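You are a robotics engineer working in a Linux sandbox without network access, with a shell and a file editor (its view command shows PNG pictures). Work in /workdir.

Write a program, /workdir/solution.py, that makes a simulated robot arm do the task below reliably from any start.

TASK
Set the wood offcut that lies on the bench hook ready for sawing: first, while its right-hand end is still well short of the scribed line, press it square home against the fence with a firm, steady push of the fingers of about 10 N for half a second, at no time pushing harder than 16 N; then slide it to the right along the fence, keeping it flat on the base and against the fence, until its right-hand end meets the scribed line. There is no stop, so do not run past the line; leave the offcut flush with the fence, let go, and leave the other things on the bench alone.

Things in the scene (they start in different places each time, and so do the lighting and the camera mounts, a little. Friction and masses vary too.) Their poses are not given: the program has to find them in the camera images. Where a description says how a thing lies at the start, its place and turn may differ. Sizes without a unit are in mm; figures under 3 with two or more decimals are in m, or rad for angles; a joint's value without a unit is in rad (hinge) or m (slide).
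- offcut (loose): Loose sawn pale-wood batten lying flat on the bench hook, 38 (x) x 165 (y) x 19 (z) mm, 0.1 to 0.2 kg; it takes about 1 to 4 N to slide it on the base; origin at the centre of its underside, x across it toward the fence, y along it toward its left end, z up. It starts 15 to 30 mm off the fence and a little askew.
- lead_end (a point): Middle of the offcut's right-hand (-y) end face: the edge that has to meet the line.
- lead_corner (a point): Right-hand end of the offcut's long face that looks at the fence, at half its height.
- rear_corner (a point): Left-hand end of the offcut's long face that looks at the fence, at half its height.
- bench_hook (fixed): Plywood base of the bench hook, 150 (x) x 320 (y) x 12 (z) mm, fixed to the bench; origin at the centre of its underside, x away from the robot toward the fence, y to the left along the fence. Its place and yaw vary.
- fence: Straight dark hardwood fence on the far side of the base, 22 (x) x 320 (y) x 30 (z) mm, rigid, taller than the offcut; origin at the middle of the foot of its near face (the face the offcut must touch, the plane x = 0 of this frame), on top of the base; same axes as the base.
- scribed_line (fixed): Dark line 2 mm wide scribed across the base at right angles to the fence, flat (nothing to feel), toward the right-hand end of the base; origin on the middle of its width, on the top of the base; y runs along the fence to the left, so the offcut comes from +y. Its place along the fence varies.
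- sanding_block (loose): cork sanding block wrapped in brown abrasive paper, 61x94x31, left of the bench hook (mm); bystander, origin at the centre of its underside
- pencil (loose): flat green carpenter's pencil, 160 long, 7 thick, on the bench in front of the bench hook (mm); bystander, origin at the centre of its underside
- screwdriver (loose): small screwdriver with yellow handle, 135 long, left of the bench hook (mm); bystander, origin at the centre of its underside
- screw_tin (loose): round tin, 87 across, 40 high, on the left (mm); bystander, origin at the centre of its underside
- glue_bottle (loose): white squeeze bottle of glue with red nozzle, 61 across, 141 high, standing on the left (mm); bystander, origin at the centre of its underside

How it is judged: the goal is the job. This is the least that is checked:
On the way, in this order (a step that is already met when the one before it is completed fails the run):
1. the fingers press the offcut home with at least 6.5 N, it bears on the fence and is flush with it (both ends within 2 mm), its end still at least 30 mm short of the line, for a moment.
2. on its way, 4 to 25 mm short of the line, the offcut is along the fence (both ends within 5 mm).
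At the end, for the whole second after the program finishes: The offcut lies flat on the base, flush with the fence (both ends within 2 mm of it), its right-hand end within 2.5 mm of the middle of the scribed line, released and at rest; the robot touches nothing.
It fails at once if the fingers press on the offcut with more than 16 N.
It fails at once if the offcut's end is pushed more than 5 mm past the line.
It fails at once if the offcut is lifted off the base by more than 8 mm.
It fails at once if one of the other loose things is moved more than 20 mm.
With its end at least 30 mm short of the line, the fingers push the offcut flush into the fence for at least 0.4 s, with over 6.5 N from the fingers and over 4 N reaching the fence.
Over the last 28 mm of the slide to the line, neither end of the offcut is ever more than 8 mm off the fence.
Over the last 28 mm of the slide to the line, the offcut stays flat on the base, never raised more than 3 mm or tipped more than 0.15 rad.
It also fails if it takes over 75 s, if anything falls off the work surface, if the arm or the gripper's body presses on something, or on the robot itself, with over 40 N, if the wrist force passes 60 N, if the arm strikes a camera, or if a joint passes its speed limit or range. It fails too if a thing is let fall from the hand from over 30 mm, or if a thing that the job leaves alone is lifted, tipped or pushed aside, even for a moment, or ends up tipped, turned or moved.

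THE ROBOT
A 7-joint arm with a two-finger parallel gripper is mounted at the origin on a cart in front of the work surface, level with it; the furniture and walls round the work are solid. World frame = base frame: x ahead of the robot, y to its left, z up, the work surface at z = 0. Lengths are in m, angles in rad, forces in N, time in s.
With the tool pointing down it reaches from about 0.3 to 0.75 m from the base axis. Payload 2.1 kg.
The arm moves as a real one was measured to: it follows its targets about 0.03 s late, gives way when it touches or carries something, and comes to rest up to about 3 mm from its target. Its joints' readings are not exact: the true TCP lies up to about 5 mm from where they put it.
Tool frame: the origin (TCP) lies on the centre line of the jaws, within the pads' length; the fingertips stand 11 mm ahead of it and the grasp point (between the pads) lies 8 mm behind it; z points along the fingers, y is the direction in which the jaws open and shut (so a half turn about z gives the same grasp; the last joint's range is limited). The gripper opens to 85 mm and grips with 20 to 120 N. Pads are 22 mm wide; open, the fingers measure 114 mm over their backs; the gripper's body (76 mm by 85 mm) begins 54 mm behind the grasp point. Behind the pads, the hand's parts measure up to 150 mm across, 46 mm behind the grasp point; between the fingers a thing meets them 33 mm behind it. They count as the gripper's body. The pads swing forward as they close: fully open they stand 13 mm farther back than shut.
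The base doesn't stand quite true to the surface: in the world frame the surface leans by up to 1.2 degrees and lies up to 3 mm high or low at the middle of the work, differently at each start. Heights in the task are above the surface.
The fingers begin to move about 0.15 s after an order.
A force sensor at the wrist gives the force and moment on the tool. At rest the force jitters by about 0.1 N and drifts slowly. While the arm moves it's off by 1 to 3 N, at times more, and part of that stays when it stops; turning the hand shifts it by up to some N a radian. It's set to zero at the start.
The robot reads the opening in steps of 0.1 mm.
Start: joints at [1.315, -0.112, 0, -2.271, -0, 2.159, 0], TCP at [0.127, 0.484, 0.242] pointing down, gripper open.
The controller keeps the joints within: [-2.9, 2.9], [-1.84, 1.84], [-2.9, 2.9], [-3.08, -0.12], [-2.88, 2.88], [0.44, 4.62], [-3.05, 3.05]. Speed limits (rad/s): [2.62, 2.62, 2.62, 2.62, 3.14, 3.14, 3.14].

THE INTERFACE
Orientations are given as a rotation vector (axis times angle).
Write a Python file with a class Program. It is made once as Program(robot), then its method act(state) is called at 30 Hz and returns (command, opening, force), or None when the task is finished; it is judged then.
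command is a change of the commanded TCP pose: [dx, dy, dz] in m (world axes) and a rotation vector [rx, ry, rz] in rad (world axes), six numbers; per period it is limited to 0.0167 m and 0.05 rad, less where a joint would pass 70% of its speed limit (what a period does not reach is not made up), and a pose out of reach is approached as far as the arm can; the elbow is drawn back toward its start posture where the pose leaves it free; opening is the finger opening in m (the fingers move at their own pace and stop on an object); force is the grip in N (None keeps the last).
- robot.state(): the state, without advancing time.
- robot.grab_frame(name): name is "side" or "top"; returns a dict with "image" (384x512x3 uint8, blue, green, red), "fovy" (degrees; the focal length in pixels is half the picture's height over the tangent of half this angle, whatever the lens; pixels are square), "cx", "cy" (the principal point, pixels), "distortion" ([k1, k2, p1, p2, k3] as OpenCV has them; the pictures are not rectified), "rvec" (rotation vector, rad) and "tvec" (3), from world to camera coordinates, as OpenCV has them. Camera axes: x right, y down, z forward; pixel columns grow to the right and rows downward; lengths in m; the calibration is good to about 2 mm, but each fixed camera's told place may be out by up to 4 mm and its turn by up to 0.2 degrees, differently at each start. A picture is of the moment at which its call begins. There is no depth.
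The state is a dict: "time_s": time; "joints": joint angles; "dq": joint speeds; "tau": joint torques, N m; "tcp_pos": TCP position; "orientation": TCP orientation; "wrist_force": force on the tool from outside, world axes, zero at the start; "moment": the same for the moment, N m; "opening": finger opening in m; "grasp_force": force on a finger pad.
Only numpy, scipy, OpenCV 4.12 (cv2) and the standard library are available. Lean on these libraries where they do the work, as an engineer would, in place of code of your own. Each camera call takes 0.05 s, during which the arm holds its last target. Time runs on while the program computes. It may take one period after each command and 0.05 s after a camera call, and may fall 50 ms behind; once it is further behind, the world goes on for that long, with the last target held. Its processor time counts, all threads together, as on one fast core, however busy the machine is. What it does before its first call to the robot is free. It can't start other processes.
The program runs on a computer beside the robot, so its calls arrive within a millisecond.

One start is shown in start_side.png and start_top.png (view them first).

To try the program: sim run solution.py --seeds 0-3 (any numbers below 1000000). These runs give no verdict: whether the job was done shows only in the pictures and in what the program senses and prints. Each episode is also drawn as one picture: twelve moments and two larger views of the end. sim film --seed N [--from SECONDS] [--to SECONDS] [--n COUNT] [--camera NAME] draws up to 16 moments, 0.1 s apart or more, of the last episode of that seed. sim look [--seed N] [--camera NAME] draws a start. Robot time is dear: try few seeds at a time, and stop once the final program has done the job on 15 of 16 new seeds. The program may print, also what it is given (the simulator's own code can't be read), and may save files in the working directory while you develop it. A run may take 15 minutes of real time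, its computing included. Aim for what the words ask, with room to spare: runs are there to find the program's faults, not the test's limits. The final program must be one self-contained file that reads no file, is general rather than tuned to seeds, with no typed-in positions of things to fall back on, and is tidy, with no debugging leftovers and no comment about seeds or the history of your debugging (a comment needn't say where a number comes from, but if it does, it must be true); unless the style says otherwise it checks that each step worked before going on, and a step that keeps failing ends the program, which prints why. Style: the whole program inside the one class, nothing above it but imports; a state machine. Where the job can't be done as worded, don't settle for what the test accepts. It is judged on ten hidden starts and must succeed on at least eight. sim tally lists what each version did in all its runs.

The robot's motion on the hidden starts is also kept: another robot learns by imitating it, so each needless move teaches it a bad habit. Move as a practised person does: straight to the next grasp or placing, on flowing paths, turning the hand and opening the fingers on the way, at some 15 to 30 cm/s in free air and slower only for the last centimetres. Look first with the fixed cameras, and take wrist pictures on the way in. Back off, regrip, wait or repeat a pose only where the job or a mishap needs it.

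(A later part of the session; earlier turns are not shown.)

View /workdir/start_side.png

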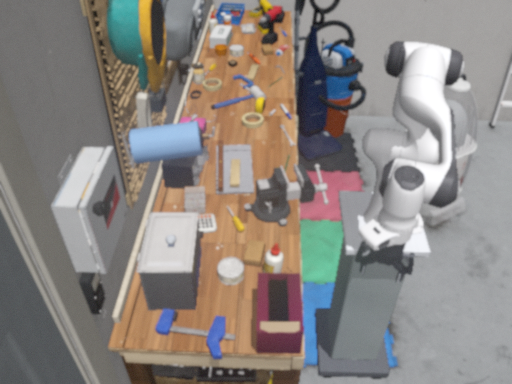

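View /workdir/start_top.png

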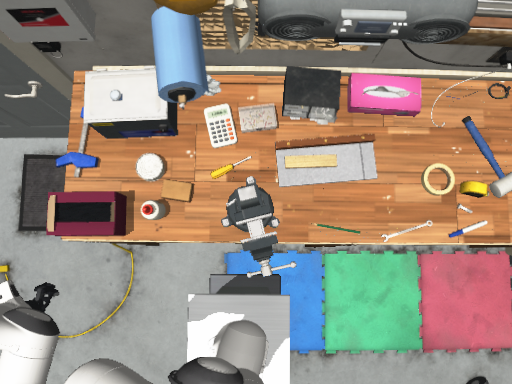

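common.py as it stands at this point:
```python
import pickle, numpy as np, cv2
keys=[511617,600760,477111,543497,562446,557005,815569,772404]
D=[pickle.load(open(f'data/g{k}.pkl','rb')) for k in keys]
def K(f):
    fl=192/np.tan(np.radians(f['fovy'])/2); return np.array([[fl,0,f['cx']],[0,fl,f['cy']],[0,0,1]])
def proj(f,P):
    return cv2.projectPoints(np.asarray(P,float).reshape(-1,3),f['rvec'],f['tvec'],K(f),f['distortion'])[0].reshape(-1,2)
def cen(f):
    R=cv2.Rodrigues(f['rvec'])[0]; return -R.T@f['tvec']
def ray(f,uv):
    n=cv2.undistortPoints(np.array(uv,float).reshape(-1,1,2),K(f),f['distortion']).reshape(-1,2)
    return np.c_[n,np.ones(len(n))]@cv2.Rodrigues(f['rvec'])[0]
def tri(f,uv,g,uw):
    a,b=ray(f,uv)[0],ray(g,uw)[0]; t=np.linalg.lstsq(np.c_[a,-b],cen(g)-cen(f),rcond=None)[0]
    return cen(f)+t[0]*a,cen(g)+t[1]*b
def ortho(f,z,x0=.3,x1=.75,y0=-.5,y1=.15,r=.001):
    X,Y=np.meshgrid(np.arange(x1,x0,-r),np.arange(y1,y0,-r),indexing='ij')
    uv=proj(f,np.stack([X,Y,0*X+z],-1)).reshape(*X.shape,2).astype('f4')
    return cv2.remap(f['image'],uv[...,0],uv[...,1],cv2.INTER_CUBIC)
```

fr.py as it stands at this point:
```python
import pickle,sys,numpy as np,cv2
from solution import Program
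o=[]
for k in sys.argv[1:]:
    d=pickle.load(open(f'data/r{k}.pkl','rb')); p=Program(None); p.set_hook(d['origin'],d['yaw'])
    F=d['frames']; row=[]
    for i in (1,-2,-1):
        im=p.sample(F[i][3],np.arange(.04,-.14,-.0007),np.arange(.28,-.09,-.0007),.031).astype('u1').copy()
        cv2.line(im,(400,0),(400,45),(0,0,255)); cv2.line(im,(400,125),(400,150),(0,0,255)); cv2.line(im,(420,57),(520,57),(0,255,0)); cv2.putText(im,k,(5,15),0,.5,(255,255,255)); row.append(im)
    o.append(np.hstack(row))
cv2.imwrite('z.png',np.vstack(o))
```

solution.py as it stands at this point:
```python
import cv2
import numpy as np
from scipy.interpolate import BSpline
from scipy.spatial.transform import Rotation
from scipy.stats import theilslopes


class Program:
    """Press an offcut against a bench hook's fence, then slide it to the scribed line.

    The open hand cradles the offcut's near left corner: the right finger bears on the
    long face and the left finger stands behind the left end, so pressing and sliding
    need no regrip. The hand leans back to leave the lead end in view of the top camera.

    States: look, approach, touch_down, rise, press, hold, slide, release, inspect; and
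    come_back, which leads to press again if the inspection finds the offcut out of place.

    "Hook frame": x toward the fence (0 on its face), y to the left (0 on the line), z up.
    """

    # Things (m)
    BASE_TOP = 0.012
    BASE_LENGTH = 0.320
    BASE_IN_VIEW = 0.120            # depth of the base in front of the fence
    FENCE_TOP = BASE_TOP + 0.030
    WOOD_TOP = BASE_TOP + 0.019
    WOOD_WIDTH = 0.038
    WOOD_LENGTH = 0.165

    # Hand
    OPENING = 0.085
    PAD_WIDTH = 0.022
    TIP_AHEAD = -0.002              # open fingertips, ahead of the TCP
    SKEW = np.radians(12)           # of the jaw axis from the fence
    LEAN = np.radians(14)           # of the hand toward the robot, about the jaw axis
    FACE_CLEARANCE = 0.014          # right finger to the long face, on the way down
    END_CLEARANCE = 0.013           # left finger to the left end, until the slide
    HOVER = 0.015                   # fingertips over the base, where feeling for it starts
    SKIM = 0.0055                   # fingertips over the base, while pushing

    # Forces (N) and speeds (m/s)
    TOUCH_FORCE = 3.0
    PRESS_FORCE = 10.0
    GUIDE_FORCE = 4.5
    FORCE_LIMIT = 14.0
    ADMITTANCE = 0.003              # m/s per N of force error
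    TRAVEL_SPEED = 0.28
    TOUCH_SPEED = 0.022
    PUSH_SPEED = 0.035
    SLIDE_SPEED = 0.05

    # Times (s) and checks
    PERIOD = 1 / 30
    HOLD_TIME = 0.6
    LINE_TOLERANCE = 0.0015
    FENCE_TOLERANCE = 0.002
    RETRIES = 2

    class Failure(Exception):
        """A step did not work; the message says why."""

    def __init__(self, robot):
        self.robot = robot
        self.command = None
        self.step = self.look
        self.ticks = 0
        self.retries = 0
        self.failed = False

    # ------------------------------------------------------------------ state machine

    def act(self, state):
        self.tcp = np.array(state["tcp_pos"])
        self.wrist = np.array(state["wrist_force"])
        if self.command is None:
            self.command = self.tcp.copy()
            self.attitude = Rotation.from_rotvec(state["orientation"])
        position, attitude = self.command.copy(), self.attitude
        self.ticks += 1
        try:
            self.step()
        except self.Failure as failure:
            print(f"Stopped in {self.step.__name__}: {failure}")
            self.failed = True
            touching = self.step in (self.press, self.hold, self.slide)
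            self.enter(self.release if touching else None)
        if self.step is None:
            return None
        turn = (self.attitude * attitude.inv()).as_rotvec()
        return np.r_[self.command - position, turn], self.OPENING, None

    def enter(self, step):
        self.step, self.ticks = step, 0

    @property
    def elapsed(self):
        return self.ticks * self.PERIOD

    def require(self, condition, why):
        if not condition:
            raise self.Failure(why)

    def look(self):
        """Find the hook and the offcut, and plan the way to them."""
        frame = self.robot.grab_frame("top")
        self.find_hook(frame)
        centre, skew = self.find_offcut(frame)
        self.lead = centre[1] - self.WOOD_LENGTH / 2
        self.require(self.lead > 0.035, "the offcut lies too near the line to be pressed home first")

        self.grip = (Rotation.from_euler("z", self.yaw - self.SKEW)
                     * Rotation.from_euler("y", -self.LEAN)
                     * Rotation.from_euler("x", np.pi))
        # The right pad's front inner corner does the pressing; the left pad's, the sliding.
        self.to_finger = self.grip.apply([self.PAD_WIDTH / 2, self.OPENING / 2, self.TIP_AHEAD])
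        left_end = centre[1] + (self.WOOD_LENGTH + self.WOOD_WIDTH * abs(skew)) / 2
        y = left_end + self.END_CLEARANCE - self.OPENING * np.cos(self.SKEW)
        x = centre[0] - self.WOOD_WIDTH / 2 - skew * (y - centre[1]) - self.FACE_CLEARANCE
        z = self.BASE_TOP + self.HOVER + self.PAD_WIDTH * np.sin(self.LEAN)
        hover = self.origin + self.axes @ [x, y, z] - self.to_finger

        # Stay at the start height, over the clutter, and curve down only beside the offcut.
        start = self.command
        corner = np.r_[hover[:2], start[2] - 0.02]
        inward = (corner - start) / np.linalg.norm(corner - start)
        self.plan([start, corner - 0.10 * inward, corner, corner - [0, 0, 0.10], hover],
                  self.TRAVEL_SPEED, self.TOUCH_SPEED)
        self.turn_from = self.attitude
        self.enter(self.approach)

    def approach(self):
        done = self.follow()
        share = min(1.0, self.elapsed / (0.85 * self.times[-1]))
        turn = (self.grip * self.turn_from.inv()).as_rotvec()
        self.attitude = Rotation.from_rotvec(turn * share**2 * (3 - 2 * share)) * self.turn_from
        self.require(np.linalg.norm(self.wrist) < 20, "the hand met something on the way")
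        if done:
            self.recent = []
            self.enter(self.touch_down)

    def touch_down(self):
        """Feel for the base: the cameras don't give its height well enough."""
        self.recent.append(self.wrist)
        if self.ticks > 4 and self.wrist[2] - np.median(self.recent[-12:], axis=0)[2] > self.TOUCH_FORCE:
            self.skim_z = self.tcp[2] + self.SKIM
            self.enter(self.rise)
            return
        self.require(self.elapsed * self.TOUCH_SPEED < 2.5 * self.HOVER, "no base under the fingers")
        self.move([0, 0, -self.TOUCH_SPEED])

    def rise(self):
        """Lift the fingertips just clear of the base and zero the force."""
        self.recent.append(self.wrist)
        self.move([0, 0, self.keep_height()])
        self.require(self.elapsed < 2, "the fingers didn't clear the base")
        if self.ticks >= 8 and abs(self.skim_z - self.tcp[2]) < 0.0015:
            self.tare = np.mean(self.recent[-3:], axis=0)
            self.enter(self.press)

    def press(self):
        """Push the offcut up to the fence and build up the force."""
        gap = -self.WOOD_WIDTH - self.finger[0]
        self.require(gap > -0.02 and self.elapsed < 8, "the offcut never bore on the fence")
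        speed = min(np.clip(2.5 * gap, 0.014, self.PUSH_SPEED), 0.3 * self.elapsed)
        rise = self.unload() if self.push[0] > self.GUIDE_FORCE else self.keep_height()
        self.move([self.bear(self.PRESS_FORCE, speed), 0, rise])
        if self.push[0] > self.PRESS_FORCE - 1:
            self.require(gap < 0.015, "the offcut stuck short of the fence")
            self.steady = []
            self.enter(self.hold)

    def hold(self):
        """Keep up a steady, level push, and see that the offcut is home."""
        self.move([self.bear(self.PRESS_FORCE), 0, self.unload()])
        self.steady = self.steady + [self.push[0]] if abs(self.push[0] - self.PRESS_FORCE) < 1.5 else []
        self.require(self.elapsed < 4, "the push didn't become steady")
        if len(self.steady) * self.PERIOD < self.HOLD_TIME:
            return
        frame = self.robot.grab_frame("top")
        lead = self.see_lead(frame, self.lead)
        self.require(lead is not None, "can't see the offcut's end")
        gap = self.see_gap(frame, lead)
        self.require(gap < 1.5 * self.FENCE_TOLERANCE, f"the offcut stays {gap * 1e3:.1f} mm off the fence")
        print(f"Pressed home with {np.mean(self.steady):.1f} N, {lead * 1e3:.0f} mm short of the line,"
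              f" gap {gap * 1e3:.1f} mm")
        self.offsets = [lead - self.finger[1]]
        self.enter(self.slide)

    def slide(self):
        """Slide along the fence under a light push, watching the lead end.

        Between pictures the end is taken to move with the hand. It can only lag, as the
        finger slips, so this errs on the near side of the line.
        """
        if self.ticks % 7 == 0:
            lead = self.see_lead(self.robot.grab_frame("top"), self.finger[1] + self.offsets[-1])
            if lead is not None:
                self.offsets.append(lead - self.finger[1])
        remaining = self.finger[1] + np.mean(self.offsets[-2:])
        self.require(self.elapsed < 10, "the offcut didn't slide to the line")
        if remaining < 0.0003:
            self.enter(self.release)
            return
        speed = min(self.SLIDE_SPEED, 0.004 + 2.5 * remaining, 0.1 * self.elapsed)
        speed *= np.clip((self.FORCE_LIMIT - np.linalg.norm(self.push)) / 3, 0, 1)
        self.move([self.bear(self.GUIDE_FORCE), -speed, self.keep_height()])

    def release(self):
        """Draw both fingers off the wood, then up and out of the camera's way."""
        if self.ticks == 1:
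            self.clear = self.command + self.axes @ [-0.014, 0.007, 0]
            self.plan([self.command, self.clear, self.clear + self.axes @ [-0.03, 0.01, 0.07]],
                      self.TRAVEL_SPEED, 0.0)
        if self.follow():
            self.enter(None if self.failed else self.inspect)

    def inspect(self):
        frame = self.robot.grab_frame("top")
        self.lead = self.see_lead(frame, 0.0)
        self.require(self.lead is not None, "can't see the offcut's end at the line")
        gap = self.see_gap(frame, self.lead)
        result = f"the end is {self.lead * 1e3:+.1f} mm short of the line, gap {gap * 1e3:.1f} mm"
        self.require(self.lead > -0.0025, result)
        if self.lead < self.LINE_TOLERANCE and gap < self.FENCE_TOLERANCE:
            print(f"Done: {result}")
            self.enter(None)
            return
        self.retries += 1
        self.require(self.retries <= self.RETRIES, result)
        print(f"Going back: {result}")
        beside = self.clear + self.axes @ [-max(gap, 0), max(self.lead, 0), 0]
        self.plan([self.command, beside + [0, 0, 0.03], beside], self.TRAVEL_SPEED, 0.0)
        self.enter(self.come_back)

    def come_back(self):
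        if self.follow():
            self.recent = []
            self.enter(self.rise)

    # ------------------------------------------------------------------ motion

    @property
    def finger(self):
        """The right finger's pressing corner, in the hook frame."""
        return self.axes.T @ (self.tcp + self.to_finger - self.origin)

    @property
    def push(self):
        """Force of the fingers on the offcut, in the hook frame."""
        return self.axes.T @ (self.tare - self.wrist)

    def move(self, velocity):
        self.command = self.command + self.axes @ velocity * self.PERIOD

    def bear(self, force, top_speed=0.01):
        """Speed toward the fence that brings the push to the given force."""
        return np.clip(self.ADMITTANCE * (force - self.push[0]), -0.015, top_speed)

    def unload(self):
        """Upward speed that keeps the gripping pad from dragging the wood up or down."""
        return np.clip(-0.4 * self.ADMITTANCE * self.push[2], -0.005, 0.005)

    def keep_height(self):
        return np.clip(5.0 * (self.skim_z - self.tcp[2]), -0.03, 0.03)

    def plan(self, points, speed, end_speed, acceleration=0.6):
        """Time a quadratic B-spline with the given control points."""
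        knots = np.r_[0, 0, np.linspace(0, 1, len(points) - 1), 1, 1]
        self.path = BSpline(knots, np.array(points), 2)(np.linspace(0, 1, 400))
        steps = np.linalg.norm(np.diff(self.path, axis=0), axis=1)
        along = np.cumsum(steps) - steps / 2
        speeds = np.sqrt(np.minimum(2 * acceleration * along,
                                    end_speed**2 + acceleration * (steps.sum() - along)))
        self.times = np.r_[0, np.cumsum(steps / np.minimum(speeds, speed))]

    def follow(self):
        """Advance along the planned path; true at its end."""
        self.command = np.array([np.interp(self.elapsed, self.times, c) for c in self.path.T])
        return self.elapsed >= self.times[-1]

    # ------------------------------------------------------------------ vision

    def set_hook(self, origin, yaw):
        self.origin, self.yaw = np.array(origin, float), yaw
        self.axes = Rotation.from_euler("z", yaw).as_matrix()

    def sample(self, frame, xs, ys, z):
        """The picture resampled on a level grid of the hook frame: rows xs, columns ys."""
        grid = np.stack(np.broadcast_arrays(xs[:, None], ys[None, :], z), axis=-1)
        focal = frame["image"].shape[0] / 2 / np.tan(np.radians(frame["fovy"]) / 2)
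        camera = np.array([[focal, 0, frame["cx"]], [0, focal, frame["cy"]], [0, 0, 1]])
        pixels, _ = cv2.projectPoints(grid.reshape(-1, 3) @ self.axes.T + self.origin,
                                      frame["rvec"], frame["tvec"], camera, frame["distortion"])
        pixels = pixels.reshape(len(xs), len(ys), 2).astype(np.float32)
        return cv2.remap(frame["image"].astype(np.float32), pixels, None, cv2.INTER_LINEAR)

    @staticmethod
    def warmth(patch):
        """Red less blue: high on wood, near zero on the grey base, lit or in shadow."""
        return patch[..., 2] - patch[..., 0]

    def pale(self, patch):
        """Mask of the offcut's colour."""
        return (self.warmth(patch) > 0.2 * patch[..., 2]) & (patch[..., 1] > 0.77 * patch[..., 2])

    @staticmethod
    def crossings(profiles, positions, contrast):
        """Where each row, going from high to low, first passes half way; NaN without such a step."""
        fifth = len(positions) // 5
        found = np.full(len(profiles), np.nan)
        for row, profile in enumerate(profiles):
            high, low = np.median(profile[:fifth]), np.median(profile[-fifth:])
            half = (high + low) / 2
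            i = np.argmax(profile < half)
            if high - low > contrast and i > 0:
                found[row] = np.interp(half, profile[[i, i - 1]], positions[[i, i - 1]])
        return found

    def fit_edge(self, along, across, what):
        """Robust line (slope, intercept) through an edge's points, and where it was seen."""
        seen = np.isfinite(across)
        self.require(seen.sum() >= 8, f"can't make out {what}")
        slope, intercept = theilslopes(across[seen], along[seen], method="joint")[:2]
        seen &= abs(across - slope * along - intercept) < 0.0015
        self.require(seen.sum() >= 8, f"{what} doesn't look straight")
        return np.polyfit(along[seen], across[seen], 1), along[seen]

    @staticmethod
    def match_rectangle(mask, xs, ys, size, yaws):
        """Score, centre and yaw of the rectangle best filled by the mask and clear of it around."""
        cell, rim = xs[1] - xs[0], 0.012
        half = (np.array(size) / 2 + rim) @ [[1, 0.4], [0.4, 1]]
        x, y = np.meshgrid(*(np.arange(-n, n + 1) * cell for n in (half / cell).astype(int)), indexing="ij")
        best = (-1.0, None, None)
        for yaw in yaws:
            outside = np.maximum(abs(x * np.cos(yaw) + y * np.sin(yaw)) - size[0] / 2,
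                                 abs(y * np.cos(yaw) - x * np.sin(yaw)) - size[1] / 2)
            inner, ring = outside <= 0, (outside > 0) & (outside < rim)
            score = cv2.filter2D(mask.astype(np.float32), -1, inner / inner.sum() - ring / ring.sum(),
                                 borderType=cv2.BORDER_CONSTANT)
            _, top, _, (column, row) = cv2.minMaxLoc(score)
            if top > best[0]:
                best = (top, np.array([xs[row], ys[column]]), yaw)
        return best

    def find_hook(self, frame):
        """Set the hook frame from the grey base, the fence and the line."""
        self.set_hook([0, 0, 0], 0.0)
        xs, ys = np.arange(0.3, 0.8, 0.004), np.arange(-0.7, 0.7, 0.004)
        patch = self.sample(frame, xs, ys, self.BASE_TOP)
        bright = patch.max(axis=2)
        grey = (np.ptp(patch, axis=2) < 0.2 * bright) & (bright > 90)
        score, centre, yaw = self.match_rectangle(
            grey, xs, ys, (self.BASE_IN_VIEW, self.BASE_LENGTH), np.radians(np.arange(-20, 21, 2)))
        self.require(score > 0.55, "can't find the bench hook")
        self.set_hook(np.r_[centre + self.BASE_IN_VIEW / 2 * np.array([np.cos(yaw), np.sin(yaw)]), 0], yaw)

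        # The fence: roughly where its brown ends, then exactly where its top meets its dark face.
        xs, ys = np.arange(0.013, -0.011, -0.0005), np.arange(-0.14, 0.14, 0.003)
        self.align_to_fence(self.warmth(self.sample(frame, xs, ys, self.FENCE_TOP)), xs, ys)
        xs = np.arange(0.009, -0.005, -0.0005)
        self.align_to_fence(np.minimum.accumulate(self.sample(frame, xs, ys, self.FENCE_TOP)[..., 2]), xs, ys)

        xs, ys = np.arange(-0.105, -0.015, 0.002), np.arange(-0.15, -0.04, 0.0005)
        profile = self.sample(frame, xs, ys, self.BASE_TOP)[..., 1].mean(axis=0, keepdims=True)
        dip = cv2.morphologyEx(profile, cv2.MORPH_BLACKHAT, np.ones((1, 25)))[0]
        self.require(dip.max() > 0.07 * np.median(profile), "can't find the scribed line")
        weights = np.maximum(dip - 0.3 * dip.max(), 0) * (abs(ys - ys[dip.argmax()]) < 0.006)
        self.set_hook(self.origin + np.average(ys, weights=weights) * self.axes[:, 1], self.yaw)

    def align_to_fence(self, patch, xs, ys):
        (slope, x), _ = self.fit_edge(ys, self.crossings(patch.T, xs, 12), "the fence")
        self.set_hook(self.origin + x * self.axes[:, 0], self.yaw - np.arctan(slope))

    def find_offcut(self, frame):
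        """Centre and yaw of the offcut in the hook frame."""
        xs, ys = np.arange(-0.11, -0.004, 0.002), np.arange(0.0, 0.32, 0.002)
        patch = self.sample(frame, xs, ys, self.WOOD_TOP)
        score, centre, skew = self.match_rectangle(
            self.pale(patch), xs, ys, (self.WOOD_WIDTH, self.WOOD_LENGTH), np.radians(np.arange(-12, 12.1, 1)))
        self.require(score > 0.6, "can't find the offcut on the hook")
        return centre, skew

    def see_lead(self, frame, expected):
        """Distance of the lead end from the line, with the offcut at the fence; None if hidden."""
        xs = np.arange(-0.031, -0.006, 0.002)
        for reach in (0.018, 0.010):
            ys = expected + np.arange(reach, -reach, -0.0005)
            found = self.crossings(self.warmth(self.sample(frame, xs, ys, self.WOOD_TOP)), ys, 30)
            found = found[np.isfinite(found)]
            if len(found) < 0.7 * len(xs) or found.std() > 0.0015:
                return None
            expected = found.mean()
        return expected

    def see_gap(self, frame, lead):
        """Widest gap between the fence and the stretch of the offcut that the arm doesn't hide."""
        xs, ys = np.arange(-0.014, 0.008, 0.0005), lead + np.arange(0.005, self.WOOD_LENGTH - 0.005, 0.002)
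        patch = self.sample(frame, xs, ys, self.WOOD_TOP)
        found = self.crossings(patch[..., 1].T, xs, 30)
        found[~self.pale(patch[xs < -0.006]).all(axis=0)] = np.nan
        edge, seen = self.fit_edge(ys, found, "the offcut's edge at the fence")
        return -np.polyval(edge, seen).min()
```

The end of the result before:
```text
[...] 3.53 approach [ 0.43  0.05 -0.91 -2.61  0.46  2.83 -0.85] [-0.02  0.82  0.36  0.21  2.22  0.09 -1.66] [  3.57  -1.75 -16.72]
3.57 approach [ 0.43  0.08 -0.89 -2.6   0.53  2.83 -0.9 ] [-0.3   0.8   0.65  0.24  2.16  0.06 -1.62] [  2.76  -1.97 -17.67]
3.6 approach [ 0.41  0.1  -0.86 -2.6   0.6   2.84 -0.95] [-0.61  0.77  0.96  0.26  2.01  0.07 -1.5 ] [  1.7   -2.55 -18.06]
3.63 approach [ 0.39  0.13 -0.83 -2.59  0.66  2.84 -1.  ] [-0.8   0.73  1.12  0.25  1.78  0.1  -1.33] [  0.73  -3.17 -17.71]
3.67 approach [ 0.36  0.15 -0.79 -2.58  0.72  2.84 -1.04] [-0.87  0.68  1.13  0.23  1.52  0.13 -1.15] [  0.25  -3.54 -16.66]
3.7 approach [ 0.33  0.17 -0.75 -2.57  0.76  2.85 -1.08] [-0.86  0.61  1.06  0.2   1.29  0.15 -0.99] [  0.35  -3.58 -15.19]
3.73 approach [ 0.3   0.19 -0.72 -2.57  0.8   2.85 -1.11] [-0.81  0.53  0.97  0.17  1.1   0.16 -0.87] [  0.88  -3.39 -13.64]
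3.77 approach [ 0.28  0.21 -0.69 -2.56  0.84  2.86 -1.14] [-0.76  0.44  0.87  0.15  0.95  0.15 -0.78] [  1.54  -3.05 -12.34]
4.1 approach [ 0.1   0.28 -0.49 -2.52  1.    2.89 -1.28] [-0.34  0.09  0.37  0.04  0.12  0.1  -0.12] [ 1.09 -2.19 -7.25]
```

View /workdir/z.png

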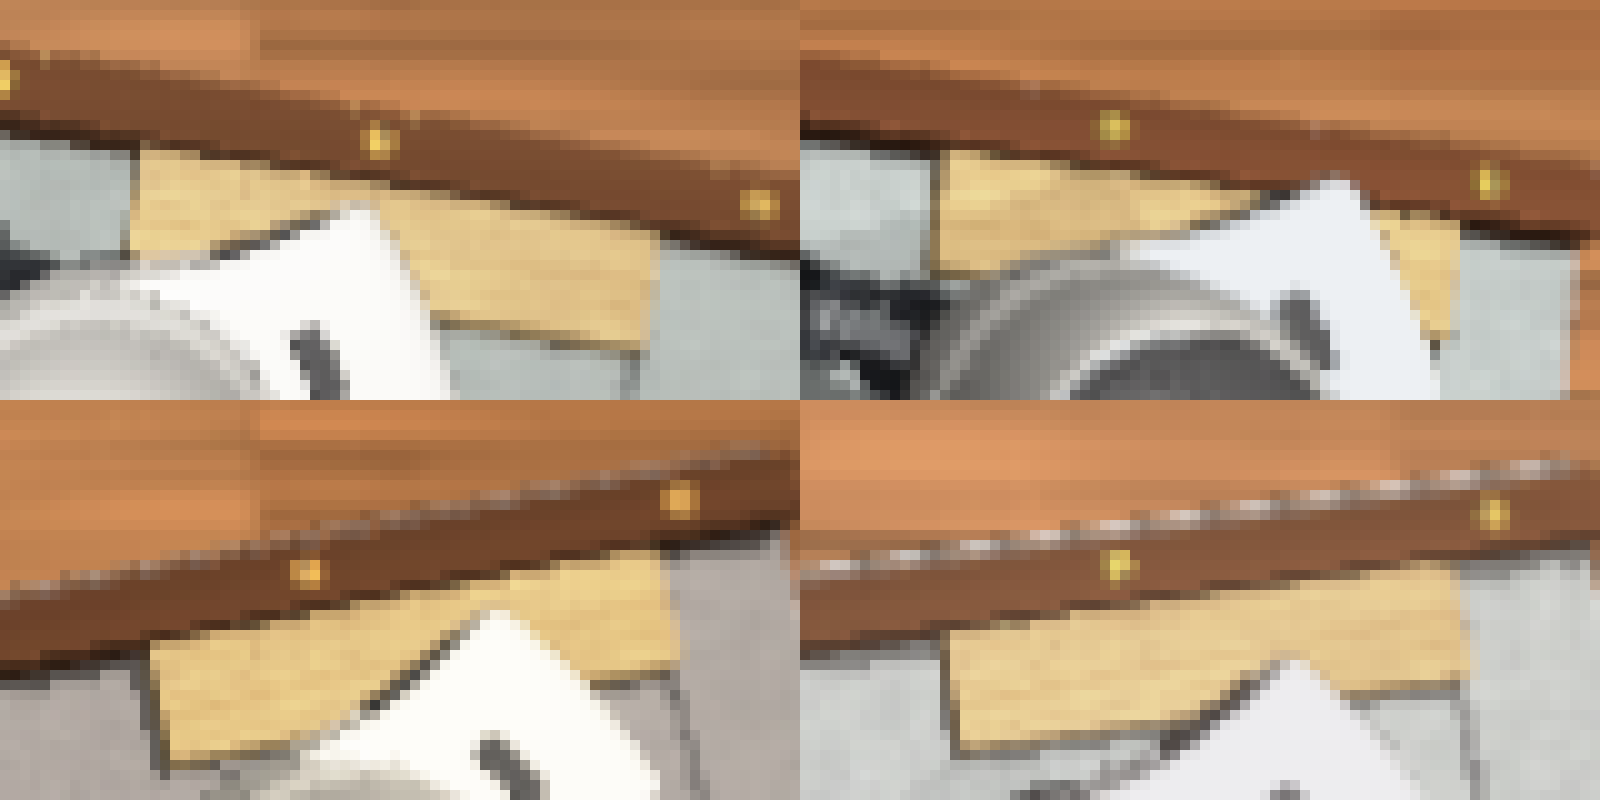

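```bash
cd /workdir; python3 -c "
from common import *
t,s=D[0]['top'][0],D[0]['side'][0]
cv2.imwrite('z2.png',np.hstack([cv2.resize(t['image'][40:250,40:250],None,fx=4,fy=4,interpolation=cv2.INTER_CUBIC),cv2.resize(s['image'][100:310,110:320],None,fx=4,fy=4,interpolation=cv2.INTER_CUBIC)]))"
python3 - <<'E'
s=open('solution.py').read()
def rep(a,b):
    global s
    assert s.count(a)==1,a
    s=s.replace(a,b)
def between(a,b,new):
    global s
    i=s.index(a); j=s.index(b,i) if b else len(s)
    s=s[:i]+new+s[j:]
rep('np.radians(14) ','np.radians(2)  ')
between('        # Stay at','        self.turn_from','''        # Swing round the base at the start height, over the clutter, and curve down beside the offcut.
        start = self.command
        corner = np.r_[hover[:2], start[2] - 0.02]
        bow = (start + corner) / 2
        bow[:2] *= np.linalg.norm(start[:2]) / np.linalg.norm(bow[:2])
        inward = (corner - bow) / np.linalg.norm(corner - bow)
        self.plan([start, bow, corner - 0.10 * inward, corner, corner - [0, 0, 0.10], hover],
                  self.TRAVEL_SPEED, self.TOUCH_SPEED)
''')
between('        gap = self.see_gap(frame, lead)','        self.offsets = ','''        edge = self.see_edge(frame, lead)
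        self.require(edge.min() > -0.004, f"the offcut stays {-edge.min() * 1e3:.1f} mm off the fence")
        self.home = np.median(edge)
        print(f"Pressed home with {np.mean(self.steady):.1f} N, {lead * 1e3:.0f} mm short of the line")
''')
rep('gap = self.see_gap(frame, self.lead)','gap = self.home - self.see_edge(frame, self.lead).min()')
rep('FENCE_TOLERANCE = 0.002','FENCE_TOLERANCE = 0.0015')
between('    def see_gap',None,'''    def see_edge(self, frame, lead):
        """x of the offcut's far edge, along the stretch that the arm doesn't hide."""
        xs, ys = np.arange(-0.014, 0.008, 0.0005), lead + np.arange(0.005, self.WOOD_LENGTH - 0.005, 0.002)
        patch = self.sample(frame, xs, ys, self.WOOD_TOP)
        found = self.crossings(np.minimum.accumulate(patch[..., 1]).T, xs, 30)
        found[~self.pale(patch[xs < -0.006]).all(axis=0)] = np.nan
        return np.polyval(*self.fit_edge(ys, found, "the offcut's edge at the fence"))
''')
open('solution.py','w').write(s)
E
```

View /workdir/z2.png

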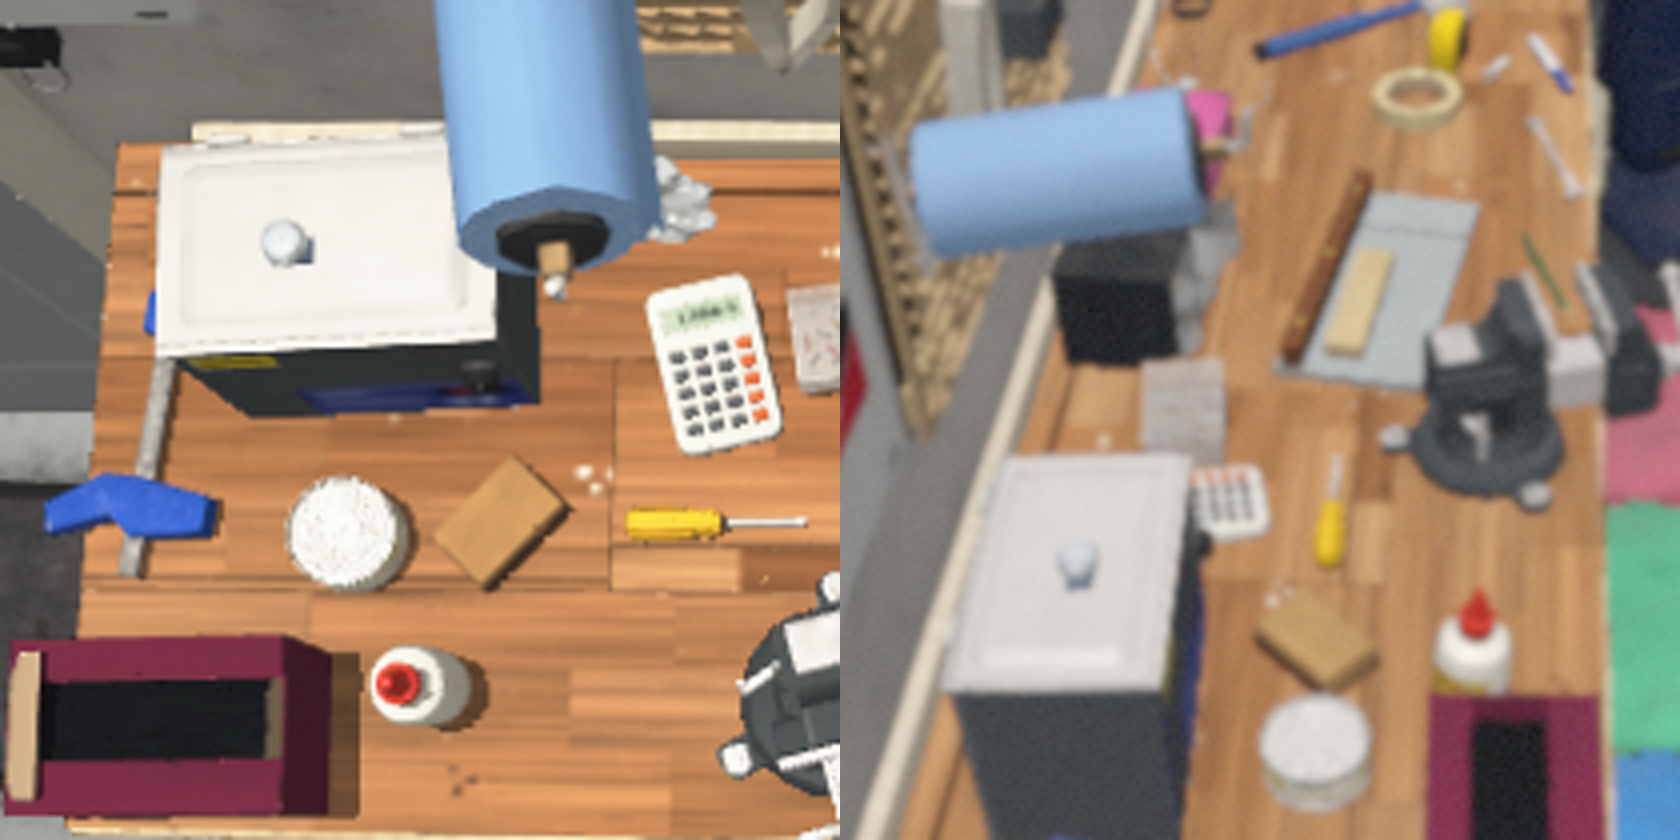

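```bash
cd /workdir; python3 -c "
from common import *
np.set_printoptions(precision=3,suppress=True,linewidth=200)
t,s=D[0]['top'][0],D[0]['side'][0]
T=lambda u,v:(40+u/4-.5,40+v/4-.5); S=lambda u,v:(110+(u-840)/4-.5,100+v/4-.5)
for n,a,b in [('roll tip',T(555,290),S(1242,140)),('box corner',T(283,636),S(1428,698)),('box corner2',T(283,815),S(1598,698)),('safe',T(495,340),S(1190,457)),('glue',T(397,683),S(1479,592))]: print(n,tri(t,a,s,b))
from solution import Program
for d in D:
    class R:
        def grab_frame(_,n): return d['top'][0]
    p=Program(R()); p.act(d['st']); P=p.path
    print('min r',np.hypot(*P[:,:2].T).min().round(3),'T',p.times[-1].round(2),[P[np.argmin(abs(P[:,1]-y))] for y in (.4,.3,.2,0,-.1)])
"
```

```text
roll tip (array([0.611, 0.116, 0.444]), array([0.603, 0.116, 0.441]))
box corner (array([0.461, 0.374, 0.113]), array([0.454, 0.375, 0.112]))
box corner2 (array([0.33 , 0.368, 0.111]), array([0.326, 0.369, 0.111]))
safe (array([0.659, 0.205, 0.199]), array([0.652, 0.205, 0.197]))
glue (array([0.425, 0.282, 0.132]), array([0.418, 0.282, 0.132]))
min r 0.444 T 4.05 [array([0.223, 0.4  , 0.239]), array([0.326, 0.301, 0.235]), array([0.416, 0.198, 0.232]), array([ 0.498, -0.001,  0.226]), array([ 0.52 , -0.1  ,  0.223])]
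min r 0.445 T 4.01 [array([0.226, 0.399, 0.238]), array([0.33 , 0.299, 0.235]), array([0.412, 0.199, 0.231]), array([0.475, 0.   , 0.226]), array([ 0.488, -0.1  ,  0.223])]
min r 0.441 T 4.14 [array([0.219, 0.4  , 0.239]), array([0.323, 0.301, 0.235]), array([0.413, 0.2  , 0.232]), array([ 0.514, -0.001,  0.227]), array([ 0.542, -0.099,  0.224])]
min r 0.442 T 4.08 [array([0.223, 0.399, 0.239]), array([0.327, 0.298, 0.235]), array([0.41 , 0.201, 0.232]), array([ 0.489, -0.001,  0.226]), array([ 0.506, -0.1  ,  0.224])]
min r 0.43 T 4.34 [array([0.211, 0.402, 0.239]), array([0.309, 0.299, 0.236]), array([0.389, 0.202, 0.233]), array([ 0.487, -0.   ,  0.228]), array([ 0.496, -0.101,  0.226])]
min r 0.437 T 4.17 [array([0.218, 0.401, 0.239]), array([0.317, 0.301, 0.235]), array([0.396, 0.201, 0.232]), array([0.46 , 0.   , 0.227]), array([ 0.461, -0.1  ,  0.225])]
min r 0.435 T 4.19 [array([0.217, 0.402, 0.239]), array([0.315, 0.301, 0.235]), array([0.391, 0.201, 0.232]), array([0.443, 0.   , 0.227]), array([ 0.438, -0.101,  0.225])]
min r 0.44 T 4.11 [array([0.223, 0.398, 0.239]), array([0.322, 0.301, 0.235]), array([0.404, 0.201, 0.232]), array([0.474, 0.001, 0.227]), array([ 0.484, -0.099,  0.224])]
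```

```bash
cd /workdir; python3 - <<'E'
s=open('solution.py').read()
s=s.replace("bow[:2] *= np.linalg.norm(start[:2]) /","bow[:2] *= self.SWING_RADIUS /")
s=s.replace("    FACE_CLEARANCE =","    SWING_RADIUS = 0.44             # from the robot's base: elbow unfolded, clear of the bench's back\n    FACE_CLEARANCE =")
open('solution.py','w').write(s)
E
cat solution.py wrap.txt > dev.py; sim run dev.py --seeds 4; sim run dev.py --seeds 6; sim run dev.py --seeds 2;  python3 fr.py 562446 815569 477111; python3 -c "
import pickle,numpy as np
np.set_printoptions(precision=2,suppress=True,linewidth=250)
d=pickle.load(open('data/r815569.pkl','rb'))
for i,(n,st,c) in enumerate(d['log']):
  if i%15==0: print(round(st['time_s'],2),n,st['joints'],st['dq'],1e3*(c-st['tcp_pos']))
"
```

View /workdir/z.png

```text
seed 4: ran (14.58 s, 0.07 s of it while the program computed)
  peaks (forces smoothed over 0.04 s; joint_speed as a share of its limit): {'wrist_N': 10.21, 'joint_speed': 0.27}
  printed:
    Pressed home with 9.6 N, 93 mm short of the line
    Stopped in inspect: can't see the offcut's end at the line
    key 562446
seed 4 drawn, picture: /workdir/pics/film_13_4.png
1 run
seed 6: ran (10.4 s, 0.05 s of it while the program computed)
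  peaks (forces smoothed over 0.04 s; joint_speed as a share of its limit): {'wrist_N': 10.44, 'joint_speed': 0.3}
  printed:
    Stopped in hold: can't make out the offcut's edge at the fence
    key 815569
seed 6 drawn, picture: /workdir/pics/film_14_6.png
1 run
seed 2: ran (12.97 s, 0.06 s of it while the program computed)
  peaks (forces smoothed over 0.04 s; joint_speed as a share of its limit): {'wrist_N': 9.99, 'joint_speed': 0.26}
  printed:
    Pressed home with 9.5 N, 68 mm short of the line
    Stopped in inspect: the offcut's edge at the fence doesn't look straight
    key 477111
seed 2 drawn, picture: /workdir/pics/film_15_2.png
1 run
0.0 look [ 1.31 -0.11 -0.   -2.27 -0.    2.16 -0.  ] [ 0. -0. -0.  0.  0. -0.  0.] [0. 0. 0.]
0.6 approach [ 1.25 -0.21 -0.06 -2.38 -0.02  2.17 -0.05] [-0.28 -0.39 -0.25 -0.42 -0.1   0.04 -0.2 ] [ 11.37 -14.76  -1.07]
1.1 approach [ 1.07 -0.37 -0.18 -2.54 -0.08  2.18 -0.11] [-0.43 -0.23 -0.23 -0.21 -0.15  0.01 -0.08] [  9.76 -14.12  -0.95]
1.6 approach [ 0.84 -0.43 -0.29 -2.6  -0.15  2.19 -0.14] [-0.5  -0.03 -0.2  -0.03 -0.11  0.03 -0.05] [  8.54 -15.15  -0.93]
2.1 approach [ 0.59 -0.42 -0.38 -2.59 -0.19  2.21 -0.16] [-0.51  0.09 -0.17  0.07 -0.04  0.04 -0.07] [  5.69 -17.02  -0.83]
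2.6 approach [ 0.33 -0.39 -0.46 -2.56 -0.21  2.23 -0.22] [-0.47  0.19 -0.17  0.15  0.    0.06 -0.18] [  3.27 -17.93  -1.2 ]
3.1 approach [ 0.13 -0.23 -0.56 -2.43 -0.14  2.26 -0.36] [-0.33  0.49 -0.19  0.36  0.3   0.11 -0.45] [  3.61 -16.3   -8.16]
3.6 approach [ 0.03  0.09 -0.52 -2.47  0.1   2.57 -0.52] [-0.28  0.54  0.28 -0.04  0.56  0.5  -0.45] [  1.75  -2.01 -12.73]
4.1 approach [-0.11  0.28 -0.35 -2.46  0.28  2.74 -0.65] [-0.23  0.17  0.25  0.03  0.09  0.15 -0.07] [ 1.78 -1.54 -3.63]
4.6 touch_down [-0.19  0.31 -0.27 -2.46  0.28  2.78 -0.66] [-0.14  0.07  0.14  0.01 -0.02  0.07 -0.  ] [ 1.08 -2.12 -2.19]
5.1 rise [-0.25  0.33 -0.21 -2.45  0.25  2.8  -0.64] [-0.06 -0.01  0.05 -0.   -0.12 -0.    0.1 ] [ 0.83 -1.85  1.51]
5.6 press [-0.28  0.32 -0.18 -2.45  0.21  2.79 -0.6 ] [-0.04  0.04  0.08  0.09 -0.06 -0.03  0.1 ] [ 2.5  -1.68 -1.28]
6.1 press [-0.3   0.34 -0.15 -2.41  0.18  2.77 -0.56] [-0.04  0.05  0.06  0.08 -0.06 -0.03  0.08] [ 2.52 -1.49 -0.79]
6.6 press [-0.32  0.36 -0.12 -2.37  0.15  2.76 -0.53] [-0.04  0.01  0.05  0.03 -0.05 -0.02  0.05] [ 1.7  -1.37 -0.49]
7.1 press [-0.34  0.36 -0.1  -2.36  0.13  2.74 -0.5 ] [-0.04  0.    0.03  0.02 -0.04 -0.02  0.04] [ 6.03 -0.6   0.14]
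7.6 hold [-0.36  0.36 -0.08 -2.36  0.11  2.74 -0.49] [-0.03 -0.    0.03  0.   -0.03 -0.01  0.02] [ 7.59 -0.35  1.09]
8.15 release [-0.37  0.36 -0.07 -2.36  0.09  2.74 -0.48] [-0.01 -0.    0.01  0.   -0.01 -0.    0.01] [ 7.23 -0.21  2.13]
8.65 release [-0.39  0.18 -0.07 -2.47  0.07  2.68 -0.47] [-0.05 -0.5  -0.02 -0.22 -0.09 -0.28  0.01] [-4.39 -0.41  4.51]
```

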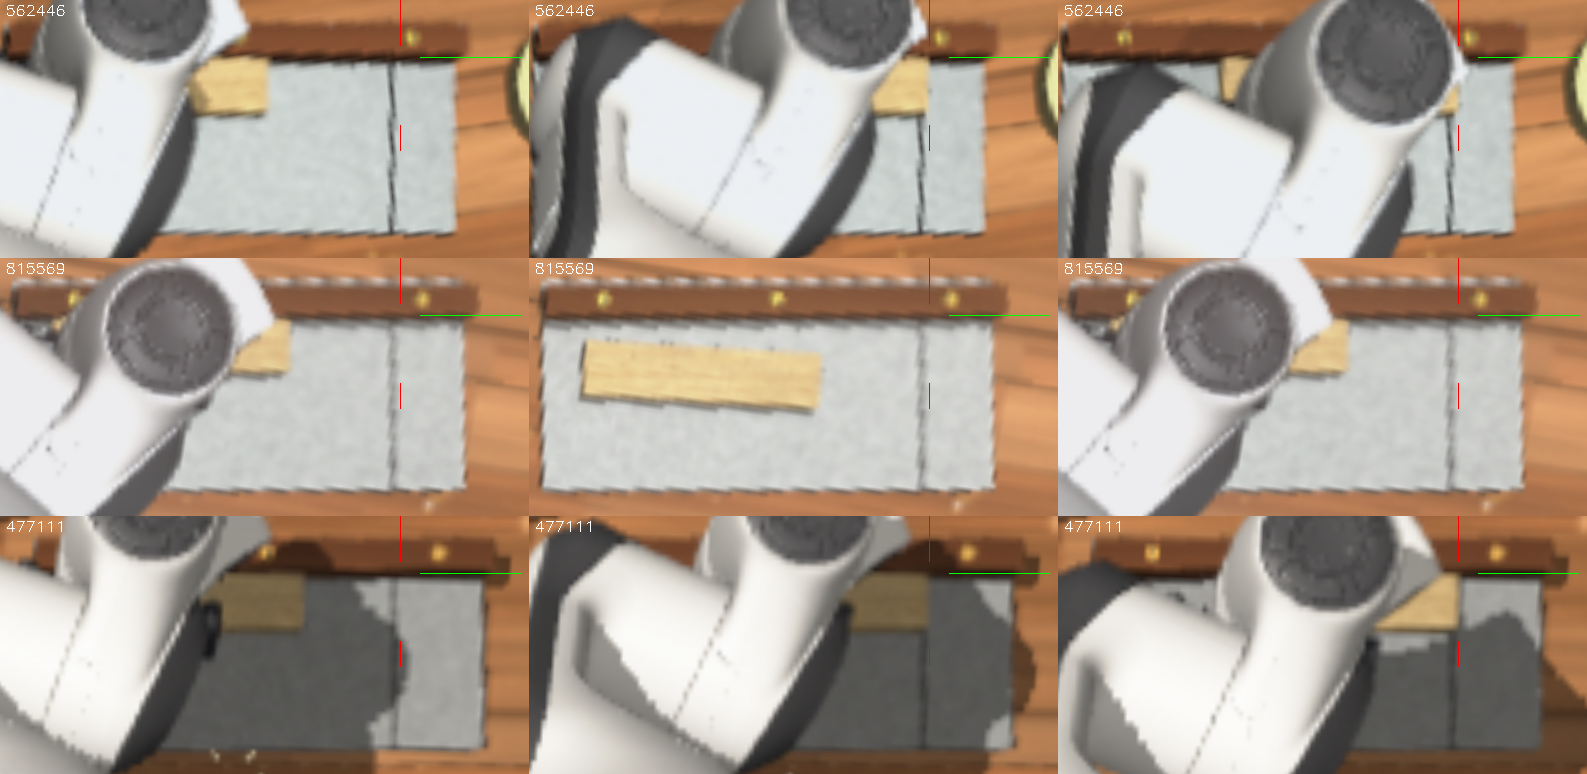

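```bash
cd /workdir; python3 - <<'E'
s=open('solution.py').read()
def rep(a,b):
    global s
    assert s.count(a)==1,a
    s=s.replace(a,b)
def between(a,b,new):
    global s
    i=s.index(a); j=s.index(b,i) if b else len(s)
    s=s[:i]+new+s[j:]
between('    LEAN =','    SWING_RADIUS','')
rep('np.radians(12) ','np.radians(10) ')
rep("need no regrip. The hand leans back to leave the lead end in view of the top camera.","need no regrip, and the lead end stays in view of the top camera.")
between('        self.grip = (','        # The right pad','        self.grip = Rotation.from_euler("xz", [np.pi, self.yaw - self.SKEW])\n')
rep('''        z = self.BASE_TOP + self.HOVER + self.PAD_WIDTH * np.sin(self.LEAN)
''','')
rep('[x, y, z] - self','[x, y, self.BASE_TOP + self.HOVER] - self')
rep('SKIM = 0.0055 ','SKIM = 0.006  ')
between('        frame = self.robot.grab_frame("top")\n        lead =','        print(f"Pressed','''        lead = self.see_lead(self.robot.grab_frame("top"), self.lead)
        self.require(lead is not None, "can't see the offcut's end at the fence")
''')
rep("Keep up a steady, level push, and see that the offcut is home.","Keep up a steady, level push.")
rep('gap = self.home - self.see_edge(frame, self.lead).min()','gap = self.see_gap(frame, self.lead)')
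rep('[-0.03, 0.01, 0.07]','[-0.005, 0.055, 0.06]')
rep('self.clear = self.command + self.axes @ [-0.014, 0.007, 0]','self.clear = self.command + self.axes @ [-0.014, 0.007, 0.003]')
rep('FENCE_TOLERANCE = 0.0015','FENCE_TOLERANCE = 0.002')
between('    @staticmethod\n    def crossings','    @staticmethod\n    def match','''    @staticmethod
    def crossings(profiles, positions, contrast, drop=0.5):
        """Where each row has first made this share of its step down; NaN if it has no such step."""
        fifth = len(positions) // 5
        found = np.full(len(profiles), np.nan)
        for row, profile in enumerate(profiles):
            high, low = np.median(profile[:fifth]), np.median(profile[-fifth:])
            level = high - drop * (high - low)
            i = np.argmax(profile < level)
            if high - low > contrast and i > 0:
                found[row] = np.interp(level, profile[[i, i - 1]], positions[[i, i - 1]])
        return found

    def shoulders(self, patch, xs):
        """Where each column's top surface meets the fence's dark face.

        The face is narrower than the blur, so only the start of the step is undisturbed.
        """
        found = self.crossings(np.minimum.accumulate(patch[..., 2]).T, xs, 12, drop=0.25)
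        return found + np.copysign(self.SHOULDER, xs[1] - xs[0])

''')
between('        # The fence: rough','        xs, ys = np.arange(-0.105','''        # The fence: roughly where its brown ends, then exactly where its top meets its dark face.
        xs, ys = np.arange(0.013, -0.011, -0.0005), np.arange(-0.14, 0.14, 0.003)
        patch = self.sample(frame, xs, ys, self.FENCE_TOP)
        self.align_to_fence(self.crossings(self.warmth(patch).T, xs, 25), ys)
        xs = np.arange(0.009, -0.005, -0.0005)
        self.align_to_fence(self.shoulders(self.sample(frame, xs, ys, self.FENCE_TOP), xs), ys)

''')
between('    def align_to_fence','    def find_offcut','''    def align_to_fence(self, xs, ys):
        """Put the hook frame's y axis through these points of the fence's edge; NaN marks a miss."""
        seen = np.isfinite(xs)
        self.require(seen.mean() > 0.5, "can't make out the fence")
        slope, x = theilslopes(xs[seen], ys[seen], method="joint")[:2]
        self.set_hook(self.origin + x * self.axes[:, 0], self.yaw - np.arctan(slope))

''')
rep('''    WOOD_LENGTH = 0.165
''','''    WOOD_LENGTH = 0.165
    SHOULDER = 0.0018               # from the first quarter of a blurred edge to the edge itself
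''')
between('    def see_lead',None,'''    def see_lead(self, frame, expected):
        """Distance of the lead end from the line, with the offcut at the fence; None if hidden."""
        xs = np.arange(-0.032, -0.005, 0.002)
        for reach in (0.020, 0.008):
            ys = expected + np.arange(reach, -reach, -0.0005)
            found = self.crossings(self.warmth(self.sample(frame, xs, ys, self.WOOD_TOP)), ys, 15)
            if np.isnan(found).all():
                return None
            expected = np.nanmedian(found)
        # An outline of the arm or of its shadow across the wood would not run square to the fence.
        square = found[abs(found - expected) < 0.001]
        return square.mean() if len(square) >= 6 else None

    def see_gap(self, frame, lead):
        """Gap between the fence and the stretch of the offcut that the arm doesn't hide."""
        xs, ys = np.arange(-0.012, 0.006, 0.0005), lead + np.arange(0.005, self.WOOD_LENGTH - 0.005, 0.002)
        patch = self.sample(frame, xs, ys, self.WOOD_TOP)
        found = self.shoulders(patch, xs)
        seen = np.isfinite(found) & self.pale(patch[xs < -0.007]).all(axis=0)
        self.require(seen.sum() >= 4, "can't see the offcut's edge at the fence")
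        return -np.median(found[seen])
''')
open('solution.py','w').write(s)
E
cat > tv2.py <<'E'
import pickle,glob,numpy as np
from solution import Program
np.set_printoptions(precision=1,suppress=True,linewidth=250)
for k in sorted(glob.glob('data/r*.pkl')):
    d=pickle.load(open(k,'rb')); p=Program(None); p.find_hook(d['frames'][0][3]); print(k,round(np.degrees(p.yaw),2))
    g=[];l=[]
    for _,n,tcp,f in d['frames'][1:]:
        fy=(p.axes.T@(tcp+d['to_finger']-p.origin))[1]
        e=0 if n=='inspect' else fy+d['offsets'][-1] if len(d['offsets']) else .077
        L=p.see_lead(f,e); l.append(np.nan if L is None else L-e)
        try: g.append(p.see_gap(f,e))
        except p.Failure: g.append(np.nan)
    print(' lead',np.array(l)*1e3);print(' gap',np.array(g)*1e3)
E
python3 tv2.py
```

```text
data/r477111.pkl -0.0
 lead [-0.6 -0.3 -0.2  0.1 -0.1 -0.1  0.1 -0.5 -0.  -0.   0.1]
 gap [ 0.  -0.  -0.   0.  -0.2 -0.3 -0.4 -0.3  0.1 -0.1  2.1]
data/r511617.pkl -9.42
 lead [ 0.1  0.3  0.6  0.4  0.3  0.2  0.3  0.1  0.2 -0.  -0.3  0.2  0.   0.   0.1]
 gap [-0.4 -0.5 -0.4 -0.4 -0.4 -0.3 -0.3 -0.3 -0.2 -0.2 -0.2 -0.1 -0.1 -0.2 -0.3]
data/r562446.pkl -9.7
 lead [ 0.2  0.4  0.1  0.3  0.2  0.3  0.3  0.2  0.1  0.  -0.1 -0.   nan]
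 gap [ 0.1  0.1 -0.   0.1 -0.1  0.1  0.  -0.  -0.   0.2  0.   0.2 -0.7]
data/r600760.pkl 10.41
 lead [ 0.1  0.2 -0.   0.1  0.1  0.  -0.1  0.  -0.1  0.  -0.   0.1]
 gap [-0.1 -0.1 -0.2 -0.3 -0.1  0.3  0.4 -0.1  0.3  0.1  0.2  0.3]
data/r815569.pkl 9.39
 lead [0.4]
 gap [1.5]
```

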